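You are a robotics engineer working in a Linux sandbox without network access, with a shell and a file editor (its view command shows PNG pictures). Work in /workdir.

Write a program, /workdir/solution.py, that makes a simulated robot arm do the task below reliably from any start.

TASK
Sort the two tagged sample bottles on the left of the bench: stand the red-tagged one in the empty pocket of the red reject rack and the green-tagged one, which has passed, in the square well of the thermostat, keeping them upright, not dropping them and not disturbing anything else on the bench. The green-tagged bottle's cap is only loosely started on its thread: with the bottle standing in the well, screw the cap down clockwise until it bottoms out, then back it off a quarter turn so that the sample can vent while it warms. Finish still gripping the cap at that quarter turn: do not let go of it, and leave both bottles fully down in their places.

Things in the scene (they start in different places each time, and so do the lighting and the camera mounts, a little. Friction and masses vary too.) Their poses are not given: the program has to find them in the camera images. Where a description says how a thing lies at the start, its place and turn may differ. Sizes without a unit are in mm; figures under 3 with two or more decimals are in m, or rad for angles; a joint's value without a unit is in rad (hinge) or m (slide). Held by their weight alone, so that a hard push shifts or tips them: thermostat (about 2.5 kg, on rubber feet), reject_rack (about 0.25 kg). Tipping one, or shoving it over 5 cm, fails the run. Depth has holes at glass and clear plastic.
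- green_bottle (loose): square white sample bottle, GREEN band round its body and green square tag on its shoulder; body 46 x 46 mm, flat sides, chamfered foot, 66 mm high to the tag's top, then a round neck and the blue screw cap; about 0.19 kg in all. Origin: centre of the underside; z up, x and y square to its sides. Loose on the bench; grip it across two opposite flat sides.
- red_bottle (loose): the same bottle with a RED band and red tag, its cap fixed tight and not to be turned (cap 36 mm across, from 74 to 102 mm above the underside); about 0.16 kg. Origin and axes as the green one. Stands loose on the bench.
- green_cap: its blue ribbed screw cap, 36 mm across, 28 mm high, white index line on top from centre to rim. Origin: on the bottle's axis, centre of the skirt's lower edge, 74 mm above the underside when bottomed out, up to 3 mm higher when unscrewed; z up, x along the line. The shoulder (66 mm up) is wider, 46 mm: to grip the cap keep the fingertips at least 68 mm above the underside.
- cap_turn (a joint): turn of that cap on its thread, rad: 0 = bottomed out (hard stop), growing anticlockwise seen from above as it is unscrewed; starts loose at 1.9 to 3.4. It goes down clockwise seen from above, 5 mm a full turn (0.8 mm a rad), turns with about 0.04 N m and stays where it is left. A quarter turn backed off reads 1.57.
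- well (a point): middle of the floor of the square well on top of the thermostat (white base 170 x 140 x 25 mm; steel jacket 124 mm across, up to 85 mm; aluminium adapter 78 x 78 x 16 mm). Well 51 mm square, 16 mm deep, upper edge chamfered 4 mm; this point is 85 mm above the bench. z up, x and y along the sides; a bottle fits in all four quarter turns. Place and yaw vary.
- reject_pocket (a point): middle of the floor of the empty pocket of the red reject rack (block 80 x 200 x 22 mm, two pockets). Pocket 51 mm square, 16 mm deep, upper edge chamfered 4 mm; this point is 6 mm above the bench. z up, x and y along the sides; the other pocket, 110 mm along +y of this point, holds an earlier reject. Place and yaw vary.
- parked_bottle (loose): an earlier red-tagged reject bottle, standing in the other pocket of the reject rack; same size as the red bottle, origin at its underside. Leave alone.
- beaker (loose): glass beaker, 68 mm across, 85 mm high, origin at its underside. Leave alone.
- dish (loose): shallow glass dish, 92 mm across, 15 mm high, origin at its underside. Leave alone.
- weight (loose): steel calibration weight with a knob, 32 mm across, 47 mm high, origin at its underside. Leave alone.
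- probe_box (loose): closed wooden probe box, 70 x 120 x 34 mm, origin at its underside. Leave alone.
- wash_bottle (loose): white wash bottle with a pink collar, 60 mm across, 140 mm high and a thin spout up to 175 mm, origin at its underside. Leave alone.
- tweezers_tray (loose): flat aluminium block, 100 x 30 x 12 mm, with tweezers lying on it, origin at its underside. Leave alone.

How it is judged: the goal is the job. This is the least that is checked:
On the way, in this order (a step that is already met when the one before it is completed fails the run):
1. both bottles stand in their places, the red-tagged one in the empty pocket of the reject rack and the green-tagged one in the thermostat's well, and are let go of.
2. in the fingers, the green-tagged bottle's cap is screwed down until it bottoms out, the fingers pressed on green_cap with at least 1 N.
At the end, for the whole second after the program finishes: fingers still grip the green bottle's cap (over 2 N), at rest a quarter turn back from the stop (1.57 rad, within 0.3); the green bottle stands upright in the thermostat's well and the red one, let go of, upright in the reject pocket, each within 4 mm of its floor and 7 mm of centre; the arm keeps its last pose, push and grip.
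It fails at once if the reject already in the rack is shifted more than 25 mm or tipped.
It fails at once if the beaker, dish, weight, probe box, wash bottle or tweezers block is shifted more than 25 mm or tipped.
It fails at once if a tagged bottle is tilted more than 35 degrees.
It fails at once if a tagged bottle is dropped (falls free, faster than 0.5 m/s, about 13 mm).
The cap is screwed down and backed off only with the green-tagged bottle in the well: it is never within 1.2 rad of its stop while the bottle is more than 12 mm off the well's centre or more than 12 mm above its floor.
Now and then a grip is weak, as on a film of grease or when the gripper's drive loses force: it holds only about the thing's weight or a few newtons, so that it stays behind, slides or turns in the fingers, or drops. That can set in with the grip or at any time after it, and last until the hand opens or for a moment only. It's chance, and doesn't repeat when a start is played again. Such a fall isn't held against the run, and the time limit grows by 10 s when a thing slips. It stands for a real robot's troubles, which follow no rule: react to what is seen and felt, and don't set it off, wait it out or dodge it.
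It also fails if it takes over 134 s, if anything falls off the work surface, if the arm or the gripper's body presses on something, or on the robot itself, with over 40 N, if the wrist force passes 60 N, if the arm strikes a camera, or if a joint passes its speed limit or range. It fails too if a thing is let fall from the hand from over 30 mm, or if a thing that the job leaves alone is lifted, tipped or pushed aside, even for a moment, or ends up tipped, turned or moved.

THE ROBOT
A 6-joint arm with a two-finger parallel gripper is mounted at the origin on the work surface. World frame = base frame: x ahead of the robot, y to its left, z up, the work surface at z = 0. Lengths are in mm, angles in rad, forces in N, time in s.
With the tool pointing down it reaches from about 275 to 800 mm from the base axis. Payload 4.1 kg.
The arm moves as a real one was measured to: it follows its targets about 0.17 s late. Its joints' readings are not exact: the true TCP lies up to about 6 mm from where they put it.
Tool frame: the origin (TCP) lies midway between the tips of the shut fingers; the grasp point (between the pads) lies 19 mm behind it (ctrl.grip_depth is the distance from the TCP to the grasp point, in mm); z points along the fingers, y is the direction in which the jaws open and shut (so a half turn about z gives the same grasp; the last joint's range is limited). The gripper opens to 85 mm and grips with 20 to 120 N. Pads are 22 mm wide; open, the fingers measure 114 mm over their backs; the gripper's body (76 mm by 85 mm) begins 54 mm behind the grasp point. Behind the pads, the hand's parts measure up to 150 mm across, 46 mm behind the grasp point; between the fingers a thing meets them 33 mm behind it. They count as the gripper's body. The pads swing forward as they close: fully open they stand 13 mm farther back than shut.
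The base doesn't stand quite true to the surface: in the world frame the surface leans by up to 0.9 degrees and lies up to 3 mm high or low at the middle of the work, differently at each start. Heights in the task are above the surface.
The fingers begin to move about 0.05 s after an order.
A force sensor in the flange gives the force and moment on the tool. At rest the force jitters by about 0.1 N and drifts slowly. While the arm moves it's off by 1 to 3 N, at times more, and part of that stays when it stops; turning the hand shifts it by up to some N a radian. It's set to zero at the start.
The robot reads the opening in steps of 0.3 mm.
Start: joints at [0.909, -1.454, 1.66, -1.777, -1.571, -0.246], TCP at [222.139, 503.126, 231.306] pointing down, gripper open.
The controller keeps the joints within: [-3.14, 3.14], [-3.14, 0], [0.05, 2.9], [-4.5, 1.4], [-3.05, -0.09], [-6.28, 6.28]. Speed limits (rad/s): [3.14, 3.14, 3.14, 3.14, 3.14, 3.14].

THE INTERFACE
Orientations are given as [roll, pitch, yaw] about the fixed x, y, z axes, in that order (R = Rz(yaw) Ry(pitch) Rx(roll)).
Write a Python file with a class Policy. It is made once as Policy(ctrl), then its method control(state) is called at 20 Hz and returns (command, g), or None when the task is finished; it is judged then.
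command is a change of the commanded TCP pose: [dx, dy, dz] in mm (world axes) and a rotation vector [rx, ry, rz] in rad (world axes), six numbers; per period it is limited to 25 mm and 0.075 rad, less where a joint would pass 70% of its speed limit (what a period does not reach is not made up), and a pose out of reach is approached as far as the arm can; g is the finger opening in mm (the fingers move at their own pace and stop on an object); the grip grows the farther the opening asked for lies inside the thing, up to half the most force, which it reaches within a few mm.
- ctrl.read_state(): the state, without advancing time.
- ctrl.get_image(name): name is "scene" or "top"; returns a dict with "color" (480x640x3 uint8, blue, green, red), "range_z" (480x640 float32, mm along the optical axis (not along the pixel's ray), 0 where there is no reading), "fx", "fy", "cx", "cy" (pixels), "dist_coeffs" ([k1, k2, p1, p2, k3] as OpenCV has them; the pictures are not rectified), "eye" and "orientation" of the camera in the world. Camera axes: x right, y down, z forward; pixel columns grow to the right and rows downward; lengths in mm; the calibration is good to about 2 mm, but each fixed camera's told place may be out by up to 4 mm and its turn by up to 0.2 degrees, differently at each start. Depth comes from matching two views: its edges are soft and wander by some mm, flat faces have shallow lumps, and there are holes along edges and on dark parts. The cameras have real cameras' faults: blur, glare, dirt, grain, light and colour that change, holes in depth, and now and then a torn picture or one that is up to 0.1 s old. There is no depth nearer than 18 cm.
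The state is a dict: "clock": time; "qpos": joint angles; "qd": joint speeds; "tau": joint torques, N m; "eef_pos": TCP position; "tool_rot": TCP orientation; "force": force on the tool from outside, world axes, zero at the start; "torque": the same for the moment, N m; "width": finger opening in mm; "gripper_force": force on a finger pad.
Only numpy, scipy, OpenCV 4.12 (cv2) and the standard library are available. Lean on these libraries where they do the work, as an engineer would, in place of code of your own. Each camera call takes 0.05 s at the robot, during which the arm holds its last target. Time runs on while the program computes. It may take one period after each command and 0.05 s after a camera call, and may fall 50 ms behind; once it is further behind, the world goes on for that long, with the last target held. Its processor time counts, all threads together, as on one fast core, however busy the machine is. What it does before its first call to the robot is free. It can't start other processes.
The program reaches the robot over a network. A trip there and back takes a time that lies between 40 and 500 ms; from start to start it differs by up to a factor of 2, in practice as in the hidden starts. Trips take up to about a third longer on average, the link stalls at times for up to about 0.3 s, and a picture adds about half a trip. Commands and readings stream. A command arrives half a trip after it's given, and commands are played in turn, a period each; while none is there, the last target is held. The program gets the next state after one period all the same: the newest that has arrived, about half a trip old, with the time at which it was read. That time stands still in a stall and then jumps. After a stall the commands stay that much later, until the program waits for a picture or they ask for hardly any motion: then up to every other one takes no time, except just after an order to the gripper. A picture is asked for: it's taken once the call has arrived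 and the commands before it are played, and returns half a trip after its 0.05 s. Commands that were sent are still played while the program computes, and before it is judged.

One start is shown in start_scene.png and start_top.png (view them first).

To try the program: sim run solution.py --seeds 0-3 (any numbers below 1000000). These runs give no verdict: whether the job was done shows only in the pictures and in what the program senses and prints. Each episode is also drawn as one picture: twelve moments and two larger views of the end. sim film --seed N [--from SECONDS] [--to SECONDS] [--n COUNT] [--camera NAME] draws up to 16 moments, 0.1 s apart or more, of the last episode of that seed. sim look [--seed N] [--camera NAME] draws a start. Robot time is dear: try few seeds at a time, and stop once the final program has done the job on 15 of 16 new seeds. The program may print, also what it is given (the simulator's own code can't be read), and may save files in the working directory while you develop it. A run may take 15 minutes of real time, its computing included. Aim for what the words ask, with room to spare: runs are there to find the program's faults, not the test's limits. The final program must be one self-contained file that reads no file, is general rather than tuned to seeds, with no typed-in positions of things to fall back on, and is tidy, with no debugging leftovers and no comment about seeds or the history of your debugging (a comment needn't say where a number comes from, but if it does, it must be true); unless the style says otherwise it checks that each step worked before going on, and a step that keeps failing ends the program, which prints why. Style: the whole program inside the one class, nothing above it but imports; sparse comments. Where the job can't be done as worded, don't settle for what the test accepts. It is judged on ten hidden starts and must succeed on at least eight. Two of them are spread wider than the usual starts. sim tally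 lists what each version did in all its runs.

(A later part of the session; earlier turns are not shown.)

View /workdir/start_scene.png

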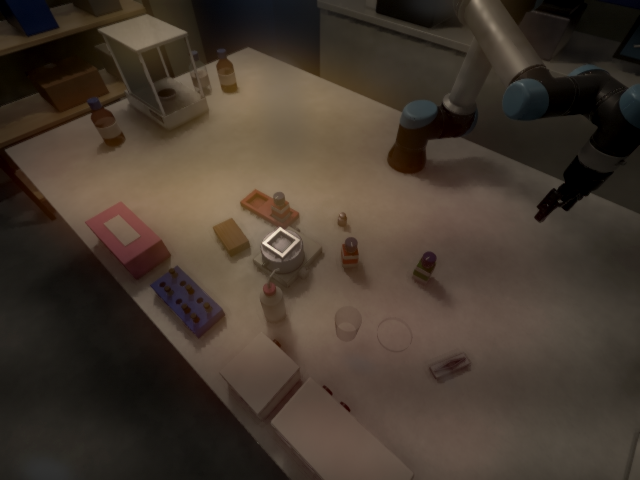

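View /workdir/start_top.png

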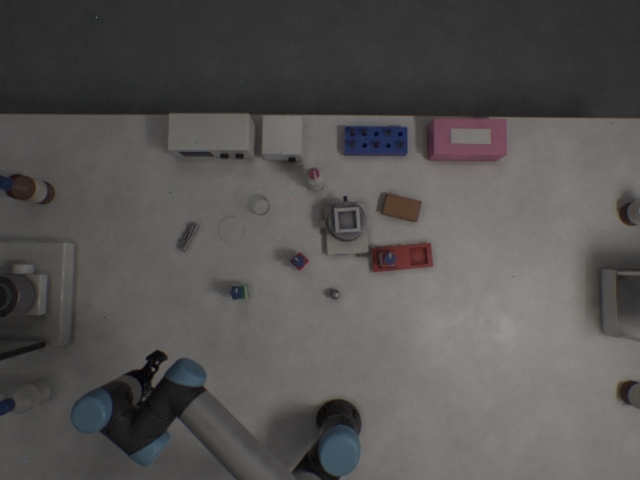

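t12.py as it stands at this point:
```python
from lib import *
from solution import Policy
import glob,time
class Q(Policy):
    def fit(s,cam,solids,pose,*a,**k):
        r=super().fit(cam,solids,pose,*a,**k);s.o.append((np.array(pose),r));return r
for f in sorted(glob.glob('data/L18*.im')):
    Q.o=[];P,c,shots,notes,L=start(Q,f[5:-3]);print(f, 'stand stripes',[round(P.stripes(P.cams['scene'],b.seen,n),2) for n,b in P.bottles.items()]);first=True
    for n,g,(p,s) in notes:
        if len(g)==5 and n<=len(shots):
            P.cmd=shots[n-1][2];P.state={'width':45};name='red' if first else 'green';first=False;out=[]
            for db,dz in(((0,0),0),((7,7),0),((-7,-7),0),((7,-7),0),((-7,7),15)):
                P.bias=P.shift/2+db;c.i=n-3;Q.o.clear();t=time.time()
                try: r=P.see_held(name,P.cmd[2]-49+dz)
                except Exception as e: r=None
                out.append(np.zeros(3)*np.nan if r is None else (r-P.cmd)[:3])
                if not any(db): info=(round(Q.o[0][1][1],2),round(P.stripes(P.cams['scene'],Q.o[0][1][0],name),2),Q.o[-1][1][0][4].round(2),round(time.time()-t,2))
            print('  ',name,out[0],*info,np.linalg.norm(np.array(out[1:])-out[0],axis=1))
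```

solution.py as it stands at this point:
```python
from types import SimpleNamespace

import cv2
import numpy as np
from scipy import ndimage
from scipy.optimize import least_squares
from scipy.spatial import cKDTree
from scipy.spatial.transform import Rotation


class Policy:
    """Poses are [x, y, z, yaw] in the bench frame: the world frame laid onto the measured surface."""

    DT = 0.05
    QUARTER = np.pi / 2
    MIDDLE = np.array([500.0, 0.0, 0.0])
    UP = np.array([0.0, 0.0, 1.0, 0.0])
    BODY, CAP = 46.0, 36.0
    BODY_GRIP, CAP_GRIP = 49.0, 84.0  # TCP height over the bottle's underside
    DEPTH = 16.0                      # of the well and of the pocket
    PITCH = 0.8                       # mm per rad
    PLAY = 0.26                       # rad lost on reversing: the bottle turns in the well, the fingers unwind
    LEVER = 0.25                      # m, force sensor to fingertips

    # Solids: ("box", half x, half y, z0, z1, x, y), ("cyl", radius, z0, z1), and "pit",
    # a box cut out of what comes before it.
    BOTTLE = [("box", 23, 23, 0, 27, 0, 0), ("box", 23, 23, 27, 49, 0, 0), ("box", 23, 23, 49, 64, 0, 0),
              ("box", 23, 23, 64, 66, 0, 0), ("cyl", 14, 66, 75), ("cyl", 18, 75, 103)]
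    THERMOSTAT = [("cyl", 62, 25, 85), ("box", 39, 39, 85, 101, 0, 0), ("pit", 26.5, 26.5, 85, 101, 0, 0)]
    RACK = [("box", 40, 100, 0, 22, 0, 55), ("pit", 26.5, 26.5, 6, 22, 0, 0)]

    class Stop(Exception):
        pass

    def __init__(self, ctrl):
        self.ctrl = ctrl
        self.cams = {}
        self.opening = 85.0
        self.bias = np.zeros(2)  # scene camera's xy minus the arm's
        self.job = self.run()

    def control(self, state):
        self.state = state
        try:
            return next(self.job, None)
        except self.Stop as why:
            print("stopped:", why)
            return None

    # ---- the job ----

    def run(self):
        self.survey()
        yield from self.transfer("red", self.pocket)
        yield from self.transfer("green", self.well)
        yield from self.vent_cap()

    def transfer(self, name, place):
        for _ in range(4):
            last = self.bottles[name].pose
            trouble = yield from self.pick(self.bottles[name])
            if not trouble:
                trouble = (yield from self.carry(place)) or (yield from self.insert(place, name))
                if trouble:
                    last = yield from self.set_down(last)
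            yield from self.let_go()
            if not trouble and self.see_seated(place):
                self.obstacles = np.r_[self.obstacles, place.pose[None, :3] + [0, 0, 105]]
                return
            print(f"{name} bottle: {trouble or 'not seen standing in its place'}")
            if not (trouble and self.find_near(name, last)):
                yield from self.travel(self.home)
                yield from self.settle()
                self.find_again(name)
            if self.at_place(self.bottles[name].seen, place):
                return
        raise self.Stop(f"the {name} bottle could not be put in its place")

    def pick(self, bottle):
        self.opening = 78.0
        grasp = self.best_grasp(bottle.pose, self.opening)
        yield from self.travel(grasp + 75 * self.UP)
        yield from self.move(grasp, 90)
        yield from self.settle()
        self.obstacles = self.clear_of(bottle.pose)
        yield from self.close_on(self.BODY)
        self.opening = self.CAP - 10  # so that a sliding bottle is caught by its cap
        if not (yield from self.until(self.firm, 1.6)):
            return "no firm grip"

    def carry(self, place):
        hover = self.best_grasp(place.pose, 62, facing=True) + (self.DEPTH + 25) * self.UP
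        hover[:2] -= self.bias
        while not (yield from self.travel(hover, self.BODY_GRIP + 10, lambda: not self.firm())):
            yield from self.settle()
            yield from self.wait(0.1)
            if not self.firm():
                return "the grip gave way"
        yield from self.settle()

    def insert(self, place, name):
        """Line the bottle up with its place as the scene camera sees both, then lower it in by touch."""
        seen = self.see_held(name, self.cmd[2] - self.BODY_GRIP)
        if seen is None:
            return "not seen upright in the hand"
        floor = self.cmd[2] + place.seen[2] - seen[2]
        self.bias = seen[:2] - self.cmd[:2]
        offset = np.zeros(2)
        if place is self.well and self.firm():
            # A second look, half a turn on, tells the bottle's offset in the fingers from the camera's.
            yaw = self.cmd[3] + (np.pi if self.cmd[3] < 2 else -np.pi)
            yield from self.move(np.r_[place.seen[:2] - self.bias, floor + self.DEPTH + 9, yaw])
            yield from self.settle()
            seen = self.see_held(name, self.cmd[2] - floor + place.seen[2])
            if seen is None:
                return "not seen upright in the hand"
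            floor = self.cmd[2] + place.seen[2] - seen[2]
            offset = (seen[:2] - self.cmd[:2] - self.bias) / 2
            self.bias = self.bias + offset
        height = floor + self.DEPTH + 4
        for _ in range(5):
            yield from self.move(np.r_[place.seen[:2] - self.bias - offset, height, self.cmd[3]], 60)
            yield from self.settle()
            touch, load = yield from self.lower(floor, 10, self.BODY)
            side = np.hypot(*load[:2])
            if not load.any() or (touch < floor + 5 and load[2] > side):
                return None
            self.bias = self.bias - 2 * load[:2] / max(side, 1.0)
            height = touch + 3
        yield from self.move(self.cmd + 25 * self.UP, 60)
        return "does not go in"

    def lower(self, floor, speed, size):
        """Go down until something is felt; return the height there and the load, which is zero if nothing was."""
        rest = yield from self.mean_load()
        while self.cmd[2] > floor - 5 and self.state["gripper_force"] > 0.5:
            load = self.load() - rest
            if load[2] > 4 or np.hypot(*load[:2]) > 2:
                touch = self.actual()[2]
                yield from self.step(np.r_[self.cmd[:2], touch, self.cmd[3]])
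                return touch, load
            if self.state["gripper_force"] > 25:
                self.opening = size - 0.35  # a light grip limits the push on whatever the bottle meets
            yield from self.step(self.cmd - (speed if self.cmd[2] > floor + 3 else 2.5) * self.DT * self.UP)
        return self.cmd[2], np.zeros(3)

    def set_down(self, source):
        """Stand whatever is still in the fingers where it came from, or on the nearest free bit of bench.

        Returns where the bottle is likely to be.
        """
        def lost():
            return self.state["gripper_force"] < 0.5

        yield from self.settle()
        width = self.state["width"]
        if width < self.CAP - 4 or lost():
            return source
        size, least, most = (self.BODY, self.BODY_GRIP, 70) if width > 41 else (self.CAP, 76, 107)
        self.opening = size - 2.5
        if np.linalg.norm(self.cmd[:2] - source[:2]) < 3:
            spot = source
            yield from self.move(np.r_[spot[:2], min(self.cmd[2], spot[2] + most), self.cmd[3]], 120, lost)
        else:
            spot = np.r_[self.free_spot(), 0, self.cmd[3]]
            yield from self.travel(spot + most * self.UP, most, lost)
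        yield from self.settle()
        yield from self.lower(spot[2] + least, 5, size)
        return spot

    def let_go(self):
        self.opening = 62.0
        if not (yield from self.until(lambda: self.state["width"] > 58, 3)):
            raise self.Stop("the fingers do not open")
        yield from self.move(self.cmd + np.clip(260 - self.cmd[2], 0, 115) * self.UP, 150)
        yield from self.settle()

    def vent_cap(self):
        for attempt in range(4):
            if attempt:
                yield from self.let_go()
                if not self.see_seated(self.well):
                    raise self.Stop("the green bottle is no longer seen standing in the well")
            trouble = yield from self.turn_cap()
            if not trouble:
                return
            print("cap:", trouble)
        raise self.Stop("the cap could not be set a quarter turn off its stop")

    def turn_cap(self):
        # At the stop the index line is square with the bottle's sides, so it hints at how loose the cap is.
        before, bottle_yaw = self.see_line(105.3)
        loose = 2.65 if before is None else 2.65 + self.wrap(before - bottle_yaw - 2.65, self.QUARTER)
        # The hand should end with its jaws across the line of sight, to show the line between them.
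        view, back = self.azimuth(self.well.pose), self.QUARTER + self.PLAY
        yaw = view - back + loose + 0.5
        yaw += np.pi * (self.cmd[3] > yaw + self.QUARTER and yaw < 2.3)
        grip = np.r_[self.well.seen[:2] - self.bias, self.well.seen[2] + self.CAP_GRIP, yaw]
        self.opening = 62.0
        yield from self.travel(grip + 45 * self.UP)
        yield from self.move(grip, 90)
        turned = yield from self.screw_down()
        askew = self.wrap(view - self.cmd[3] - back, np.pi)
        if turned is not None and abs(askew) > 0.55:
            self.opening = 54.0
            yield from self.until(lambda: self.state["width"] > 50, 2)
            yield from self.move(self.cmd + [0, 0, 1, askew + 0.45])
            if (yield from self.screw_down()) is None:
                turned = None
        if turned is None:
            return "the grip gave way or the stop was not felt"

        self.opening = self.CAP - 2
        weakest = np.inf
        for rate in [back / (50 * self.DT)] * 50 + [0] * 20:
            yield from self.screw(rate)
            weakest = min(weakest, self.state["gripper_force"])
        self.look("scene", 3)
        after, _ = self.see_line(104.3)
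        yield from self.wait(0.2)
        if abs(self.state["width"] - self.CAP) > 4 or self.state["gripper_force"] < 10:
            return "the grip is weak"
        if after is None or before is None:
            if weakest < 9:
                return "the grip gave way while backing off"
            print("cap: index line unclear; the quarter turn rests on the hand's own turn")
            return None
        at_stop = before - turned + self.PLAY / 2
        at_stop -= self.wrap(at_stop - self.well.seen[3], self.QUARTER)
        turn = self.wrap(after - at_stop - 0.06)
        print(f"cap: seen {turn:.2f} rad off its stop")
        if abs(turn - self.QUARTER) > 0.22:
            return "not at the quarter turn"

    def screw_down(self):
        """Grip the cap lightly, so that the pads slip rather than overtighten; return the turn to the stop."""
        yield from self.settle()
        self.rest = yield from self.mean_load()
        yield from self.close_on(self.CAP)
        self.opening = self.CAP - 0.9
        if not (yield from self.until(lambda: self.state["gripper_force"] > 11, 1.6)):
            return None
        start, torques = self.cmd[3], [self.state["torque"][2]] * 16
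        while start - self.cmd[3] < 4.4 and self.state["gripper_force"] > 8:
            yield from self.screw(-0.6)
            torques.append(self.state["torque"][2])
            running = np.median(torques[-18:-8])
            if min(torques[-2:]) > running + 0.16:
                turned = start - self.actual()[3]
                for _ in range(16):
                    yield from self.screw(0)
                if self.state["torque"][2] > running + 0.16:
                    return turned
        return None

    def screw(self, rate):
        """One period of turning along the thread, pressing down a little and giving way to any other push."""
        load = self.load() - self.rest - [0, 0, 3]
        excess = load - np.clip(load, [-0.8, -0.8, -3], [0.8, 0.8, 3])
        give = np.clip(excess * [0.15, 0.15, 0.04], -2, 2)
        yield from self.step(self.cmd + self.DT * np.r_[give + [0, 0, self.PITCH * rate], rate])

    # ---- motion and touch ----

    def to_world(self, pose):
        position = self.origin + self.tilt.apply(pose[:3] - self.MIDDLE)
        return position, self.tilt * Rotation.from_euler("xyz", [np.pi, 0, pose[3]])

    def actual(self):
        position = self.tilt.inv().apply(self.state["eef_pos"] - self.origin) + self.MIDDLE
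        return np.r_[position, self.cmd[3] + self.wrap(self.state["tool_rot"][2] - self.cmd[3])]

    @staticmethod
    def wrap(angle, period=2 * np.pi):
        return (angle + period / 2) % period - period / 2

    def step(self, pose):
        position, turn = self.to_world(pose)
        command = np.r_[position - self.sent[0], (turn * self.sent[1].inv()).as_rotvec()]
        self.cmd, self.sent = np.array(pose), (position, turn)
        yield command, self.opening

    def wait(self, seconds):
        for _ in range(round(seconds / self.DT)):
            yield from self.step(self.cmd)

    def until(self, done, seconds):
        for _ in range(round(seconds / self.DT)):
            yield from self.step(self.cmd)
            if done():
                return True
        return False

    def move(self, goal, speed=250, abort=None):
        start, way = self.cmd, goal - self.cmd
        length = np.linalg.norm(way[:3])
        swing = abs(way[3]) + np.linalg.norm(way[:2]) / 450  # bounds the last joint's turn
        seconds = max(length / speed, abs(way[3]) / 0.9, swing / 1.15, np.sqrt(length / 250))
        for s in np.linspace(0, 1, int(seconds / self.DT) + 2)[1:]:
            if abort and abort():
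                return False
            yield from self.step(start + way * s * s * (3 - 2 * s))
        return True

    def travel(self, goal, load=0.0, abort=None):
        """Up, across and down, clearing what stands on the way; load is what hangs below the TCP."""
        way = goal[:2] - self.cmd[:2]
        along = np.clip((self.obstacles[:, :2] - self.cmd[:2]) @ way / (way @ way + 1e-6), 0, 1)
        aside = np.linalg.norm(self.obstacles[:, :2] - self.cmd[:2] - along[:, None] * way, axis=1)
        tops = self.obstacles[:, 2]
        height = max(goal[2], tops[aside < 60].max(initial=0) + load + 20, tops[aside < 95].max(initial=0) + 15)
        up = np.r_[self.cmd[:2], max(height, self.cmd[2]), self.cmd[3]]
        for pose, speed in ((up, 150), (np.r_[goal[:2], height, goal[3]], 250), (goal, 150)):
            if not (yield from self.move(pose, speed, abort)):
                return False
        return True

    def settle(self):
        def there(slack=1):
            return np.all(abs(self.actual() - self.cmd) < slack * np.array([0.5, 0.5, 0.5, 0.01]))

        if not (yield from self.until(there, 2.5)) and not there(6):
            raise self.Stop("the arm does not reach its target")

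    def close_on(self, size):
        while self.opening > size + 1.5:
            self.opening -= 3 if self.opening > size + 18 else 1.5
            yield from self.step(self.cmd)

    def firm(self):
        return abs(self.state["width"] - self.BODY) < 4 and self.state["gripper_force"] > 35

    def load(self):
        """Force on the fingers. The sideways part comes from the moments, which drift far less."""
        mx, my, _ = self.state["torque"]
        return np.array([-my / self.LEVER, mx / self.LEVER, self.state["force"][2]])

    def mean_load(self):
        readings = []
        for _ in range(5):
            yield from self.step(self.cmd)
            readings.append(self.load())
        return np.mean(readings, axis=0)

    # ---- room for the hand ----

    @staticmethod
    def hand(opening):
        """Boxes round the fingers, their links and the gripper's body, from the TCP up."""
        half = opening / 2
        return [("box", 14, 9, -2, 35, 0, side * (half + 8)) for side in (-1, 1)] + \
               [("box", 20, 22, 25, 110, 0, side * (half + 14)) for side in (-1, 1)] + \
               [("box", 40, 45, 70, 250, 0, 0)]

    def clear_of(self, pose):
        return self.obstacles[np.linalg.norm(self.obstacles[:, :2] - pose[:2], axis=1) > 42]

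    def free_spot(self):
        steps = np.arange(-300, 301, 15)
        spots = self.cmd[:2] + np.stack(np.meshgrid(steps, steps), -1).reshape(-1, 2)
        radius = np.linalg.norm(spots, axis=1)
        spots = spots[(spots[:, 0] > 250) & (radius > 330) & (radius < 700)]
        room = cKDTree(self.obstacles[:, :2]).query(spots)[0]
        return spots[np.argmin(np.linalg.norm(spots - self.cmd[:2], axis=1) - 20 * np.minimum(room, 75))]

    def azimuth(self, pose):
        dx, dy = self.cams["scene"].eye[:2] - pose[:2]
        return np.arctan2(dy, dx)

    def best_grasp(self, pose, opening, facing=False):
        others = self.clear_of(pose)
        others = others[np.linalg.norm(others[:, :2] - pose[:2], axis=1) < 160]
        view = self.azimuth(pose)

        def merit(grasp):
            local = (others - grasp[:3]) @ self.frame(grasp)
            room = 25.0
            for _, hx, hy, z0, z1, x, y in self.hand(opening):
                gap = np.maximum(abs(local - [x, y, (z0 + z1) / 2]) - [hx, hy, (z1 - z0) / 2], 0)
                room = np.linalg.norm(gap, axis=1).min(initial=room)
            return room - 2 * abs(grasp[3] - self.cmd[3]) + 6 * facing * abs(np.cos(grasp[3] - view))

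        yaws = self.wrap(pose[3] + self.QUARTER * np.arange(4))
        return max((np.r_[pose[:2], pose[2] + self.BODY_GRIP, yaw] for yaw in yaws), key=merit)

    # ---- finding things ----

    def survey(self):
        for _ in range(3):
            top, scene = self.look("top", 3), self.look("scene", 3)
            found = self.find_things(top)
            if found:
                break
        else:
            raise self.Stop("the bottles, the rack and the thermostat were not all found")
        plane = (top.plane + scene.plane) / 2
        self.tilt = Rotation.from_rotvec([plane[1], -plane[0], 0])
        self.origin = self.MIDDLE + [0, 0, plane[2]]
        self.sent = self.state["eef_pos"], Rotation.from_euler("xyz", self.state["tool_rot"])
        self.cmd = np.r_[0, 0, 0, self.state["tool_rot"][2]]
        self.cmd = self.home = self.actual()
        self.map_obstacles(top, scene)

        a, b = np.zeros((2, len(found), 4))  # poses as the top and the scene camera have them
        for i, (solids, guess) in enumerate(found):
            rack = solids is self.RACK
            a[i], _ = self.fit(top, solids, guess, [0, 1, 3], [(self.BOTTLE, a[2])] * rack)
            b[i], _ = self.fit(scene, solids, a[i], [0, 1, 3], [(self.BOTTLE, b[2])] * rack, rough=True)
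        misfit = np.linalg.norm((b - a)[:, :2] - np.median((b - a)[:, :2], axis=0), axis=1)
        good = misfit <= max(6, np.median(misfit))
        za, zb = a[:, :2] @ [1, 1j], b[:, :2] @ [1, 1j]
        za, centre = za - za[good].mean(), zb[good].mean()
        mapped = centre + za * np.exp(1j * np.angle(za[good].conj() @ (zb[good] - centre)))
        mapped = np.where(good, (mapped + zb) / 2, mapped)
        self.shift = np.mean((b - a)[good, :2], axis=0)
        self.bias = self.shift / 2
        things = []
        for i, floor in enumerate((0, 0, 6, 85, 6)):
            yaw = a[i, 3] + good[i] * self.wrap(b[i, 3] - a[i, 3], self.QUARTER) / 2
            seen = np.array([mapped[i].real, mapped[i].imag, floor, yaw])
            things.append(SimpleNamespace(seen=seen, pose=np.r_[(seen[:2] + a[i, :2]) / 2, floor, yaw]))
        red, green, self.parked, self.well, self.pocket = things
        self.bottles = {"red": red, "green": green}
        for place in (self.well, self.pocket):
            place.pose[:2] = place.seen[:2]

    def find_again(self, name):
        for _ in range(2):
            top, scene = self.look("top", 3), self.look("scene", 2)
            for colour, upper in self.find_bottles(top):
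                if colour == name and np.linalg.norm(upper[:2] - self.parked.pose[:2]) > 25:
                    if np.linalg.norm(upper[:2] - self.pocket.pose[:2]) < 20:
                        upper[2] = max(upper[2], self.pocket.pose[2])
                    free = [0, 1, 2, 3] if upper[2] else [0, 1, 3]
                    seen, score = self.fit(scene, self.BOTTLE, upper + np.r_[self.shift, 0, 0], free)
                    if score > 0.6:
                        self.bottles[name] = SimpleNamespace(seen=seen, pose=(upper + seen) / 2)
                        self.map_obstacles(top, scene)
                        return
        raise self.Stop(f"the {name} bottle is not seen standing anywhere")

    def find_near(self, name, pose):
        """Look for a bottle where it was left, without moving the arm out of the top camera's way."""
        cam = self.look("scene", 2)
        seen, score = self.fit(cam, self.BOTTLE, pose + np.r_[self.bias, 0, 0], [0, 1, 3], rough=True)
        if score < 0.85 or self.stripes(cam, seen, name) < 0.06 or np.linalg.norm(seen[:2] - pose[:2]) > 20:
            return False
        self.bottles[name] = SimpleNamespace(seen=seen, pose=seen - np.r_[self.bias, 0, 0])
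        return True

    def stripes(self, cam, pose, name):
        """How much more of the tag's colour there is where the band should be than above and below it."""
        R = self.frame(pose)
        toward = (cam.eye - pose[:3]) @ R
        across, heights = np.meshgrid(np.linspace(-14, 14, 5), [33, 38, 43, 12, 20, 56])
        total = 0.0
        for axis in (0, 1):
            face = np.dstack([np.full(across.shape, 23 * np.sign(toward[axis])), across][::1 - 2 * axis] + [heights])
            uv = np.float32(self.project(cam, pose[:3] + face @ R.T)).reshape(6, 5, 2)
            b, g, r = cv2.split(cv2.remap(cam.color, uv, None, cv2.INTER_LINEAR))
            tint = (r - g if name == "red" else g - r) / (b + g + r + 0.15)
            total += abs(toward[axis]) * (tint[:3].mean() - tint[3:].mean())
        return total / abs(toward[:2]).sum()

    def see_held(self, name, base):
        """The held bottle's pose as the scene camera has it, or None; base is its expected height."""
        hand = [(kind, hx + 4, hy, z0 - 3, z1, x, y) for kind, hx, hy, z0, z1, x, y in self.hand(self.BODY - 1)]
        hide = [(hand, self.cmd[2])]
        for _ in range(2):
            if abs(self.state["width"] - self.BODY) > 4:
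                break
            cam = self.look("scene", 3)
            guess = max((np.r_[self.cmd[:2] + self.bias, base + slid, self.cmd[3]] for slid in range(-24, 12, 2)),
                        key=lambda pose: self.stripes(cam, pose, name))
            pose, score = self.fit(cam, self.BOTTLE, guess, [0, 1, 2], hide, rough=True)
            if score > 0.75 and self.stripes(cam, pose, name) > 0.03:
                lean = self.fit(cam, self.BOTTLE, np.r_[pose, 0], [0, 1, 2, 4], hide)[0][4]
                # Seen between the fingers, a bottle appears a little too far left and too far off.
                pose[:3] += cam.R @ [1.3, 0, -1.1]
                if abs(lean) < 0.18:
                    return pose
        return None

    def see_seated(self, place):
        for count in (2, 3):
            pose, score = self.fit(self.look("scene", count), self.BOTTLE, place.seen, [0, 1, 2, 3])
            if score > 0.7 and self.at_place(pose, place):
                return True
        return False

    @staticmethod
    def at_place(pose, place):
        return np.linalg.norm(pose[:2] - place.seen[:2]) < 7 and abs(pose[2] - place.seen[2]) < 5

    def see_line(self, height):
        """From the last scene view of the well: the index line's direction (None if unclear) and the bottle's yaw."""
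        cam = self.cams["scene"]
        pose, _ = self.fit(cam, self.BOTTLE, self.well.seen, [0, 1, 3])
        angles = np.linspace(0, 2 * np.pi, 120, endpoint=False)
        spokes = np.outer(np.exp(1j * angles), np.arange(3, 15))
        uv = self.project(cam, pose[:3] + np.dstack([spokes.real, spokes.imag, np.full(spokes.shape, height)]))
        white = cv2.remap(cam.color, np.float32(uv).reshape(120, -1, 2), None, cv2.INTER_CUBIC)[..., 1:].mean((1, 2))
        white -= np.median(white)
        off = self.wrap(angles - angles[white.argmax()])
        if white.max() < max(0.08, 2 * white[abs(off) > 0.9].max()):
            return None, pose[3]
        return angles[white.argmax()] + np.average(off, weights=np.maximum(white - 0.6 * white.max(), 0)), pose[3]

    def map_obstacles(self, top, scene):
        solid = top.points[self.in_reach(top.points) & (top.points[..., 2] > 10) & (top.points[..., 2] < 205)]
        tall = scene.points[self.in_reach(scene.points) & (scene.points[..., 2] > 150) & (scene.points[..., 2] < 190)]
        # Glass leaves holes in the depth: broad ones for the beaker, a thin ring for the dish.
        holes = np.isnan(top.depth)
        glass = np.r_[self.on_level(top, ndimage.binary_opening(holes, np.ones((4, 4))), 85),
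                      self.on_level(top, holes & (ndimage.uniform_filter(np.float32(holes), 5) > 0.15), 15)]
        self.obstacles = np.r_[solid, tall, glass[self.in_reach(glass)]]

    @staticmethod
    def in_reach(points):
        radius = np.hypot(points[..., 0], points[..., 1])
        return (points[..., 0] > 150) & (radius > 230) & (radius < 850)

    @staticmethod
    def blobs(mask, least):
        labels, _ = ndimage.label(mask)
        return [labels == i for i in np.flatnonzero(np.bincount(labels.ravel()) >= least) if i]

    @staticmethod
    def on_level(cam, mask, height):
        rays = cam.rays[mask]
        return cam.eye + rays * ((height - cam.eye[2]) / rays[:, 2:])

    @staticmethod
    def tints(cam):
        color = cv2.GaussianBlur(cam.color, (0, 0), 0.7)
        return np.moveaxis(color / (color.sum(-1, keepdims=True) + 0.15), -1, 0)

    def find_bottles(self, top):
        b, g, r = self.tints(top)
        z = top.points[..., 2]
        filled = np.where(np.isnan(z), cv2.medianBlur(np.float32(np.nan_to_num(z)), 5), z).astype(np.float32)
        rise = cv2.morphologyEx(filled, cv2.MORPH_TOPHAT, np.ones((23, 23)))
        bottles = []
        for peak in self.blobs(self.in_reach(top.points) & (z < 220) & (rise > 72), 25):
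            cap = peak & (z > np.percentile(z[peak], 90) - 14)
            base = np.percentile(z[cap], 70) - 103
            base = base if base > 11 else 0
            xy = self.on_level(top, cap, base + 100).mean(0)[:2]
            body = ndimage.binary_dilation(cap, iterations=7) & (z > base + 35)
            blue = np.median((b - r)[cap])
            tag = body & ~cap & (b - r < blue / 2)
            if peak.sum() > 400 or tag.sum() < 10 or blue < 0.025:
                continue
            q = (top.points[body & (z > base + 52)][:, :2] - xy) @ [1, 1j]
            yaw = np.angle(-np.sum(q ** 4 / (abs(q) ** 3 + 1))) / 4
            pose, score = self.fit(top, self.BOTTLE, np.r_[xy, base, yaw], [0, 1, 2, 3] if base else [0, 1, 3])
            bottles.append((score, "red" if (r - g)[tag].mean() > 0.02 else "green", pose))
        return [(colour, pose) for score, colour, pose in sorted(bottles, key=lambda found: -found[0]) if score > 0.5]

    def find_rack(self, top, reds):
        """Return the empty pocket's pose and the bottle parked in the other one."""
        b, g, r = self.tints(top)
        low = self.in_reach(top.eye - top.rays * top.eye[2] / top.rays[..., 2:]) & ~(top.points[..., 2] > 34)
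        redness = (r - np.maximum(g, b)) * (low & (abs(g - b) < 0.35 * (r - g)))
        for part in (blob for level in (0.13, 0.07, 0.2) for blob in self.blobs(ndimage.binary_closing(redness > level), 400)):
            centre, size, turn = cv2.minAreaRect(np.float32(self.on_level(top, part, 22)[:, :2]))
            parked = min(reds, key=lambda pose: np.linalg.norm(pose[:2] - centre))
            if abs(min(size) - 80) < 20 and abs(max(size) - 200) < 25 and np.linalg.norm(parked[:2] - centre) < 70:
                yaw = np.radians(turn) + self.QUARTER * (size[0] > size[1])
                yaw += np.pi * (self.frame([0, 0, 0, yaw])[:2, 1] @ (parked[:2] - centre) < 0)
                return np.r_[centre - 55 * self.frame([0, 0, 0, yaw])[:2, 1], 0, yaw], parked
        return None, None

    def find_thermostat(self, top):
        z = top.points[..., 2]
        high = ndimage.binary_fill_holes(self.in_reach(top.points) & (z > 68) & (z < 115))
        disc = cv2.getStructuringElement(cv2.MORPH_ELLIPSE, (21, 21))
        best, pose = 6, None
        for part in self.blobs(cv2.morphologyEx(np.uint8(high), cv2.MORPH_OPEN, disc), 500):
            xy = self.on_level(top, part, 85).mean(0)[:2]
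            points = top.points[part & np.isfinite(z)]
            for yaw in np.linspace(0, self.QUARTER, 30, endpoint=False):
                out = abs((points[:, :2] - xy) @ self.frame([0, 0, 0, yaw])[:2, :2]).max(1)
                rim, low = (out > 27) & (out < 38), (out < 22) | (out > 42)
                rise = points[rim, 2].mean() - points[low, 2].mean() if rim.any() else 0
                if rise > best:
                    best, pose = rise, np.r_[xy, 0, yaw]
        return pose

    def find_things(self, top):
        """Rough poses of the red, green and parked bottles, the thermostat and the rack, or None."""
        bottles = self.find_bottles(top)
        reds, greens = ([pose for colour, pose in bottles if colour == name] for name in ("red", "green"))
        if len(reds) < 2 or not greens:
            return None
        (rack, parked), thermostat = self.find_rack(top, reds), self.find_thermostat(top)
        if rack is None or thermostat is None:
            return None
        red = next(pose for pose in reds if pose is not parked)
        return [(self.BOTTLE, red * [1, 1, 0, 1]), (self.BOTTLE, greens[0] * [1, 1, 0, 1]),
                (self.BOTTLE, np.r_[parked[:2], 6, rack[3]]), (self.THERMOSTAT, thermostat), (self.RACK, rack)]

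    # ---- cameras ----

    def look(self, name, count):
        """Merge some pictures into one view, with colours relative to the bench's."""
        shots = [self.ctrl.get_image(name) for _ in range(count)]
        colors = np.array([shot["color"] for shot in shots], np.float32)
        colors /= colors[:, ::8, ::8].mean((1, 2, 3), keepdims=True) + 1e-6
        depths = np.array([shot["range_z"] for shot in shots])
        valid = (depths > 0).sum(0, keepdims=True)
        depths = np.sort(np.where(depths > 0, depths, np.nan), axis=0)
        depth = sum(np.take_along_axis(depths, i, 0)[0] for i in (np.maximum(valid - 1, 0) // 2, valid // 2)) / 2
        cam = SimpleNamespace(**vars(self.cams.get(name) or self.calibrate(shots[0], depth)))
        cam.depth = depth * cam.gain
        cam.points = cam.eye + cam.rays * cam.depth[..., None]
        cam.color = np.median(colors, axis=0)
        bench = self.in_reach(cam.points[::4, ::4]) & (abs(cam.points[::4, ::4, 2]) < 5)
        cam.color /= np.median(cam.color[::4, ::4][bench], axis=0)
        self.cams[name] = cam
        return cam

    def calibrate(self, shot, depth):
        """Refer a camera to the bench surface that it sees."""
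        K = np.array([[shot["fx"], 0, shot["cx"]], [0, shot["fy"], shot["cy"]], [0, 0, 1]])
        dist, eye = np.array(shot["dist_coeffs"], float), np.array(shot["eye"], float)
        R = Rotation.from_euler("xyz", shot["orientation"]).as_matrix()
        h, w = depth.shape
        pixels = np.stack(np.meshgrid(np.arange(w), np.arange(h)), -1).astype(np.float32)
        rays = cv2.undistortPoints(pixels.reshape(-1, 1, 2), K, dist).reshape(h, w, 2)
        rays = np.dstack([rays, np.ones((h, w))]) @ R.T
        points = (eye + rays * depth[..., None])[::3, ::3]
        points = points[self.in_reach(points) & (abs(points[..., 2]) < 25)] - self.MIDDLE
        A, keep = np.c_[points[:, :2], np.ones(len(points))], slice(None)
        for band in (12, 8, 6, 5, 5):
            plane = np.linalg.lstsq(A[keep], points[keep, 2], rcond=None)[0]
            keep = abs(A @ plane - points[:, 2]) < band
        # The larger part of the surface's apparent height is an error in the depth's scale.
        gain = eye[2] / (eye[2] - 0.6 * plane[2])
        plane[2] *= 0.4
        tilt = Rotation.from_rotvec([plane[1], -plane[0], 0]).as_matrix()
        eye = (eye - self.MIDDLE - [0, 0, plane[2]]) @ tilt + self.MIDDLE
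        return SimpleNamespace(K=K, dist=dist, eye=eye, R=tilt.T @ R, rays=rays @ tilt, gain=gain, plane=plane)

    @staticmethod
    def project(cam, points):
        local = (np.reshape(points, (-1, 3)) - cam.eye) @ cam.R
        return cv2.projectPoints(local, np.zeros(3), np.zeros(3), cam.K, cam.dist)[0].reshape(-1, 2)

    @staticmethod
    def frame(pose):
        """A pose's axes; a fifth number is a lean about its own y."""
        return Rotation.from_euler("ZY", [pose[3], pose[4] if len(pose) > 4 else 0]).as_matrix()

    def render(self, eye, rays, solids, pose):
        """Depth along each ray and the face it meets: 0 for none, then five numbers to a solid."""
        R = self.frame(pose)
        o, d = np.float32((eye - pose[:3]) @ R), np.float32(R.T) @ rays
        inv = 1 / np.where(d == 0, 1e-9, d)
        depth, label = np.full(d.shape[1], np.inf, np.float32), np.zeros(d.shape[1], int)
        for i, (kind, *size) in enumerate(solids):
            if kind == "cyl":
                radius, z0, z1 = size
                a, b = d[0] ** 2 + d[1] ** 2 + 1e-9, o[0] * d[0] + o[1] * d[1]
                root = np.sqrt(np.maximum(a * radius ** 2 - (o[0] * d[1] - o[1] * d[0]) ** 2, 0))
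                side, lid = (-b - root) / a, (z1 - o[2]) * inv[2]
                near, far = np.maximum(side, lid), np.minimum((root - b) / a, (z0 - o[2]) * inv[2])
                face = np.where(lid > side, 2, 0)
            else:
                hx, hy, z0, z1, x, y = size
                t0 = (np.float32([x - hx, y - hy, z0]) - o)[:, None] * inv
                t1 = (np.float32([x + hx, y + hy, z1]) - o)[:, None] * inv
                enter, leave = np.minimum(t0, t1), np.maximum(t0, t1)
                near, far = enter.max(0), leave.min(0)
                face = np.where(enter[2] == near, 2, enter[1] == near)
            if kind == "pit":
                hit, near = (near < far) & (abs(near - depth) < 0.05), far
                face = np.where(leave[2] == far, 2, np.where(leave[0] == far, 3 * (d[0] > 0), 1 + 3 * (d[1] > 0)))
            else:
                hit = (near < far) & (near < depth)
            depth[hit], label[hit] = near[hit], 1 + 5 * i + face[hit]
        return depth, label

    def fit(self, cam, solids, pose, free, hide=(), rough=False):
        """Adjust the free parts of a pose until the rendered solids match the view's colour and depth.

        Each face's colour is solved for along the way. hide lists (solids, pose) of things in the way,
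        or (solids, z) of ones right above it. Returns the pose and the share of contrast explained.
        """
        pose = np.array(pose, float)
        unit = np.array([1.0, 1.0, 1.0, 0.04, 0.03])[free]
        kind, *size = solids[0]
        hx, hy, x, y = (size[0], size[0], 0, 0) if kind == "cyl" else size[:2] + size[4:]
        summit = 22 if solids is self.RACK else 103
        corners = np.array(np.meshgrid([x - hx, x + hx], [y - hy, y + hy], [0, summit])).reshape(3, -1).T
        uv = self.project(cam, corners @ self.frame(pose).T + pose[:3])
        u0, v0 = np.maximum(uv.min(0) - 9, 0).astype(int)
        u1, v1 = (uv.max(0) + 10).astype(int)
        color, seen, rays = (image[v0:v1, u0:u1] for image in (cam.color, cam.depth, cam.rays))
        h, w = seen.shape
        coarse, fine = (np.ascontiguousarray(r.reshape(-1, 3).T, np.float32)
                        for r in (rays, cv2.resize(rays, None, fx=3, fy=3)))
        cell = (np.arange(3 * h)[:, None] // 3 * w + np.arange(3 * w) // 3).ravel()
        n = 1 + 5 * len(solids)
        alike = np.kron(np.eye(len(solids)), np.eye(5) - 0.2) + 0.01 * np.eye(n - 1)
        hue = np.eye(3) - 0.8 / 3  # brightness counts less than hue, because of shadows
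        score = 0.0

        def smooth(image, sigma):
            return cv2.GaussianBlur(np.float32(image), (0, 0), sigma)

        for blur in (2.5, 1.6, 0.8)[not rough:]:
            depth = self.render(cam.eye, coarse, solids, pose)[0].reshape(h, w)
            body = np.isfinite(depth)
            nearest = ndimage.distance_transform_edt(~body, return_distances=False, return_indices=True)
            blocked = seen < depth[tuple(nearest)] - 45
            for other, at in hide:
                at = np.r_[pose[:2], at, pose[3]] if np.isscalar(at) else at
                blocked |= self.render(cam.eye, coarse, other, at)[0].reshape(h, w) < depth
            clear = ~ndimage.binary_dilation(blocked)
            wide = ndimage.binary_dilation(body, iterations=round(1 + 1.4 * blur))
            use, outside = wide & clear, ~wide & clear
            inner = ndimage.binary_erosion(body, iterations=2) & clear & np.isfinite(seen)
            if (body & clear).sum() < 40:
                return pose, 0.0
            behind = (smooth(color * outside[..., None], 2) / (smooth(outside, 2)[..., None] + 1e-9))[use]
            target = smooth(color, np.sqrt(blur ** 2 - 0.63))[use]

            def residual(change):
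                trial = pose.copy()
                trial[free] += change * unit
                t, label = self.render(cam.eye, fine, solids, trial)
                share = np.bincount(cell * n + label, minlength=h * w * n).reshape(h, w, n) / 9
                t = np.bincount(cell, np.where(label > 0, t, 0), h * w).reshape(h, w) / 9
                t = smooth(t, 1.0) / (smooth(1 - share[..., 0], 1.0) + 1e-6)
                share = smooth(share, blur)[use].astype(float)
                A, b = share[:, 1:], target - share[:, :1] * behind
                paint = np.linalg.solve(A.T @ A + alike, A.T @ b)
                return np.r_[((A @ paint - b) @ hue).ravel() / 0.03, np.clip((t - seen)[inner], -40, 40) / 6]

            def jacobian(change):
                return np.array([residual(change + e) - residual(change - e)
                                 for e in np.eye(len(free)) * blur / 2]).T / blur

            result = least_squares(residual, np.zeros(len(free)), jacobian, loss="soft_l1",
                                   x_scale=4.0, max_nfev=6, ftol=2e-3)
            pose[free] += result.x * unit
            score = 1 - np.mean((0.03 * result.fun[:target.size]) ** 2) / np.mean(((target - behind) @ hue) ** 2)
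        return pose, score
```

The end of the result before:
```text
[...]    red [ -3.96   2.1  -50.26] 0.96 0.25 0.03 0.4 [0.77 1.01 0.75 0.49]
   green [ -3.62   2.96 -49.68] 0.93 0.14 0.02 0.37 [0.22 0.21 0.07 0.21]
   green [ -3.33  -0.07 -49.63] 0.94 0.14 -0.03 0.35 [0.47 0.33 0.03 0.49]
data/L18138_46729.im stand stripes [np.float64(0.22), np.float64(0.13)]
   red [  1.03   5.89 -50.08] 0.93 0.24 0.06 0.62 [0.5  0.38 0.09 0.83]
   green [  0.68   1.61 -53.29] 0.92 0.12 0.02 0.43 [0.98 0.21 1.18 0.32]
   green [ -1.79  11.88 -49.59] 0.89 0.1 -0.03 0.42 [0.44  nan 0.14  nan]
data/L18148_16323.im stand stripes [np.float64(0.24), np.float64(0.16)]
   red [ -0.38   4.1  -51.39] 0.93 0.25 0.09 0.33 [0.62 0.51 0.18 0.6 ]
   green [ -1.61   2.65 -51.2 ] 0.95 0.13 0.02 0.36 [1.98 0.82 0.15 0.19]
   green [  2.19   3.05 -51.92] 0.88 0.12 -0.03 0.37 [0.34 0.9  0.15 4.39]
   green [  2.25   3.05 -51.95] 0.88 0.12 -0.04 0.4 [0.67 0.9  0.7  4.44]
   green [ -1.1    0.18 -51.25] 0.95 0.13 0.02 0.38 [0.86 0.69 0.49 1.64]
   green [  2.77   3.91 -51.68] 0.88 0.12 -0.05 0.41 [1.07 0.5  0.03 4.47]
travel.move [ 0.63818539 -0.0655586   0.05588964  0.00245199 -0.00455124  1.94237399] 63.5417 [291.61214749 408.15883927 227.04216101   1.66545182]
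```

```bash
cd /workdir; python3 - <<'E'
s=open('solution.py').read()
a='''            guess = max((np.r_[self.cmd[:2] + self.bias, base + slid, self.cmd[3]] for slid in range(-24, 12, 2)),
                        key=lambda pose: self.stripes(cam, pose, name))
            pose, score = self.fit(cam, self.BOTTLE, guess, [0, 1, 2], hide, rough=True)
'''
b='''            pose = max((np.r_[self.cmd[:2] + self.bias, base + slid, self.cmd[3]] for slid in range(-24, 12, 2)),
                       key=lambda guess: self.stripes(cam, guess, name))
            for _ in range(2):
                pose, score = self.fit(cam, self.BOTTLE, pose, [0, 1, 2], hide, rough=True)
'''
assert a in s;open('solution.py','w').write(s.replace(a,b))
E
export OMP_NUM_THREADS=1 OPENBLAS_NUM_THREADS=1; python3 t12.py | tail -12
cat > inject.py <<'E'

Dev = Policy
class Policy(Dev):
    weak=None; fired=0; n=0
    def control(self, state):
        tag = self.log[-1][0] if self.log else ''
        state=dict(state)
        if MODE=='cap' and self.fired and self.n<50: state['gripper_force']=45.
        r = super().control(state)
        if r is None: return r
        c,g = r
        if not self.fired:
            if MODE=='lift' and 'carry' in tag: self.weak=46.12
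            if MODE=='carry' and 'carry' in tag and self.cmd[1]<0: self.weak=45.97
            if MODE=='hover' and 'insert' in tag and self.cmd[2]>150 and self.cmd[3]>2.5: self.weak=47
            if MODE=='cap' and 'turn_cap.screw' in tag and g==34 and c[5]>0: self.weak=36.6
            if self.weak: self.fired=1; print('INJECT',state['clock'])
        if self.weak:
            self.n+=1
            if g>55 or (MODE=='cap' and self.n>20): self.weak=None
            else: g=max(g,self.weak)
        elif self.fired: self.n+=1
        return c,g
E
i=16; for m in lift carry hover cap; do (cat solution.py devtail.py inject.py; echo "MODE='$m'") > dev_$m.py; sim run dev_$m.py --seeds $i > o_$m 2>&1 ; i=$((i+1)); done; cat o_lift o_carry o_hover o_cap
```

```text
   green [ -3.55  -0.12 -49.64] 0.94 0.13 -0.03 0.71 [0.39 0.46 0.49 0.64]
data/L18138_46729.im stand stripes [np.float64(0.22), np.float64(0.13)]
   red [  1.31   6.01 -49.68] 0.93 0.25 0.06 0.84 [0.51 0.58 0.56 0.06]
   green [  1.13   1.96 -52.66] 0.92 0.13 0.02 0.58 [0.46 0.21 0.54 0.05]
   green [ -1.78  11.69 -50.  ] 0.89 0.1 -0.04 0.79 [ 0.67   nan 29.09   nan]
data/L18148_16323.im stand stripes [np.float64(0.24), np.float64(0.16)]
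   red [ -0.47   3.89 -51.5 ] 0.93 0.24 0.1 0.47 [0.23 0.23 0.42 0.31]
   green [ -1.79   2.7  -51.17] 0.95 0.13 0.02 0.59 [1.03 0.16 0.22 0.17]
   green [  2.46   2.74 -52.09] 0.88 0.12 -0.01 0.65 [0.76 0.54 0.5  1.07]
   green [  2.28   3.1  -51.98] 0.88 0.12 -0.04 0.76 [0.13 0.17 0.38 0.62]
   green [ -0.96   0.42 -50.73] 0.95 0.13 0.01 0.7 [0.69 0.09 0.11 0.04]
   green [  2.58   3.88 -51.89] 0.88 0.12 -0.05 0.73 [0.35 0.49 0.23 0.29]
seed 16: stopped at 144.01 s: out of time (144.01 s, 6.56 s of it while the program computed)
  peaks (forces smoothed over 0.04 s; joint_speed as a share of its limit): {'wrist_N': 16.62, 'joint_speed': 0.45}
  printed:
    LOG L18547_41266
    INJECT 9.8083
    red bottle: the grip gave way
      held t=23.0 [ -0.64   7.51 -48.23   0.  ] [0.94, 0.94, 0.94, 0.94, 0.94] [0.05]
      lower t=30.6 1.6 [-0.71  0.68  4.37] gf 17 bias [-0.64  7.51]
      seated t=32.6 [ 0.87  0.47 -0.79 -0.09] 0.89
      held t=42.8 None [0.96, 0.96, 0.96, 0.96] []
      lower t=53.2 4.9 [-0.96  0.2   4.95] gf 14 bias [-0.64  7.51]
    green bottle: not seen upright in the hand
      held t=72.1 None [0.94, 0.94, 0.94, 0.94] []
      lower t=83.8 0.2 [-1.    0.1   4.62] gf 23 bias [-0.64  7.51]
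    green bottle: not seen upright in the hand
      held t=103.2 None [0.94, 0.94, 0.94, 0.94] []
      lower t=115.5 -0.8 [-0.99  0.54  5.41] gf 18 bias [-0.64  7.51]
    green bottle: not seen upright in the hand
      held t=135.1 None [0.96, 0.96, 0.96, 0.96] []
seed 16 drawn, picture: /workdir/pics/film_25_16.png
1 run
seed 17: ran (97.34 s, 4.7 s of it while the program computed)
  peaks (forces smoothed over 0.04 s; joint_speed as a share of its limit): {'wrist_N': 19.71, 'joint_speed': 0.42}
  printed:
    LOG L18721_37822
    INJECT 18.6167
      lower t=28.8 -0.8 [-0.88  1.16  5.77] gf 10 bias [ 5.08 -1.53]
    red bottle: the grip gave way
      held t=39.7 [  4.52  -1.02 -52.54   0.  ] [0.96, 0.96, 0.96] [-0.05]
      lower t=47.5 -1.5 [-1.03  2.22  5.68] gf 19 bias [ 4.52 -1.02]
      seated t=49.6 [ 0.18 -0.34 -0.72 -0.06] 0.88
      held t=61.1 [  3.85   2.35 -51.02   0.  ] [0.97, 0.97, 0.97] [-0.]
      held t=67.8 [  2.88   1.45 -51.89   0.  ] [0.95, 0.95, 0.96] [0.03]
      lower t=75.8 -1.6 [-1.53 -1.07  4.4 ] gf 14 bias [3.36 1.9 ]
      seated t=78.0 [ 0.32 -0.49 -1.6  -0.01] 0.94
      screwed t=89.5 2.745638183469002 [ 514.72 -140.22  166.45   -0.97]
    cap: seen 1.47 rad off its stop
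seed 17 drawn, picture: /workdir/pics/film_26_17.png
1 run
seed 18: ran (69.53 s, 3.71 s of it while the program computed)
  peaks (forces smoothed over 0.04 s; joint_speed as a share of its limit): {'wrist_N': 12.09, 'joint_speed': 0.43}
  printed:
    LOG L18820_33854
      held t=16.4 [ -1.01   3.24 -51.61   0.  ] [0.95, 0.95, 0.95] [0.06]
      lower t=24.2 -1.0 [-0.92  0.86  4.58] gf 16 bias [-1.01  3.24]
      seated t=26.4 [-0.81 -1.48 -2.67 -0.  ] 0.9
      held t=36.4 [ -0.22   1.76 -50.49   0.  ] [0.96, 0.97, 0.96] [0.02]
    INJECT 40.425
      held t=43.0 [  1.09   0.45 -76.21   0.  ] [0.94, 0.94, 0.94] [0.03]
      lower t=46.8 20.0 [0. 0. 0.] gf 0 bias [0.44 1.11]
      seated t=48.9 [ 1.6  -1.94 -0.66 -0.05] 0.96
      screwed t=61.8 2.8958053642390076 [614.46  65.78 166.28  -0.98]
    cap: seen 1.53 rad off its stop
seed 18 drawn, picture: /workdir/pics/film_27_18.png
1 run
seed 19: ran (93.77 s, 4.36 s of it while the program computed)
  peaks (forces smoothed over 0.04 s; joint_speed as a share of its limit): {'wrist_N': 20.07, 'joint_speed': 0.42}
  printed:
    LOG L18888_52298
      held t=15.6 [ -1.6    2.72 -49.83   0.  ] [0.94, 0.94, 0.95] [-0.07]
      lower t=23.2 -0.7 [-0.97  1.07  5.46] gf 14 bias [-1.6   2.72]
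      seated t=25.4 [ 0.81 -0.04 -1.37 -0.03] 0.89
      held t=35.1 [ -1.9    2.06 -48.74   0.  ] [0.94, 0.94, 0.94] [0.01]
      held t=41.2 [  4.07   4.1  -51.34   0.  ] [0.9, 0.89, 0.9] [-0.02]
      lower t=46.5 9.4 [ 2.62 -1.15  2.44] gf 14 bias [1.09 3.08]
      lower t=51.4 -2.4 [-0.87  0.02  4.16] gf 13 bias [-0.75  3.88]
      seated t=53.7 [-2.46  1.25 -0.89 -0.02] 0.93
      screwed t=63.6 2.2050245798398334 [485.86  17.27 166.91  -1.32]
    INJECT 63.6083
    cap: seen 0.86 rad off its stop
    cap: not at the quarter turn
      seated t=71.6 [-2.42  0.16 -2.12  0.09] 0.94
      screwed t=81.0 1.2251098064876906 [485.85  17.02 167.71   0.16]
      screwed t=86.1 0.07166757914182631 [485.85  16.74 168.4   -1.13]
    cap: seen 1.57 rad off its stop
seed 19 drawn, picture: /workdir/pics/film_28_19.png
1 run
```

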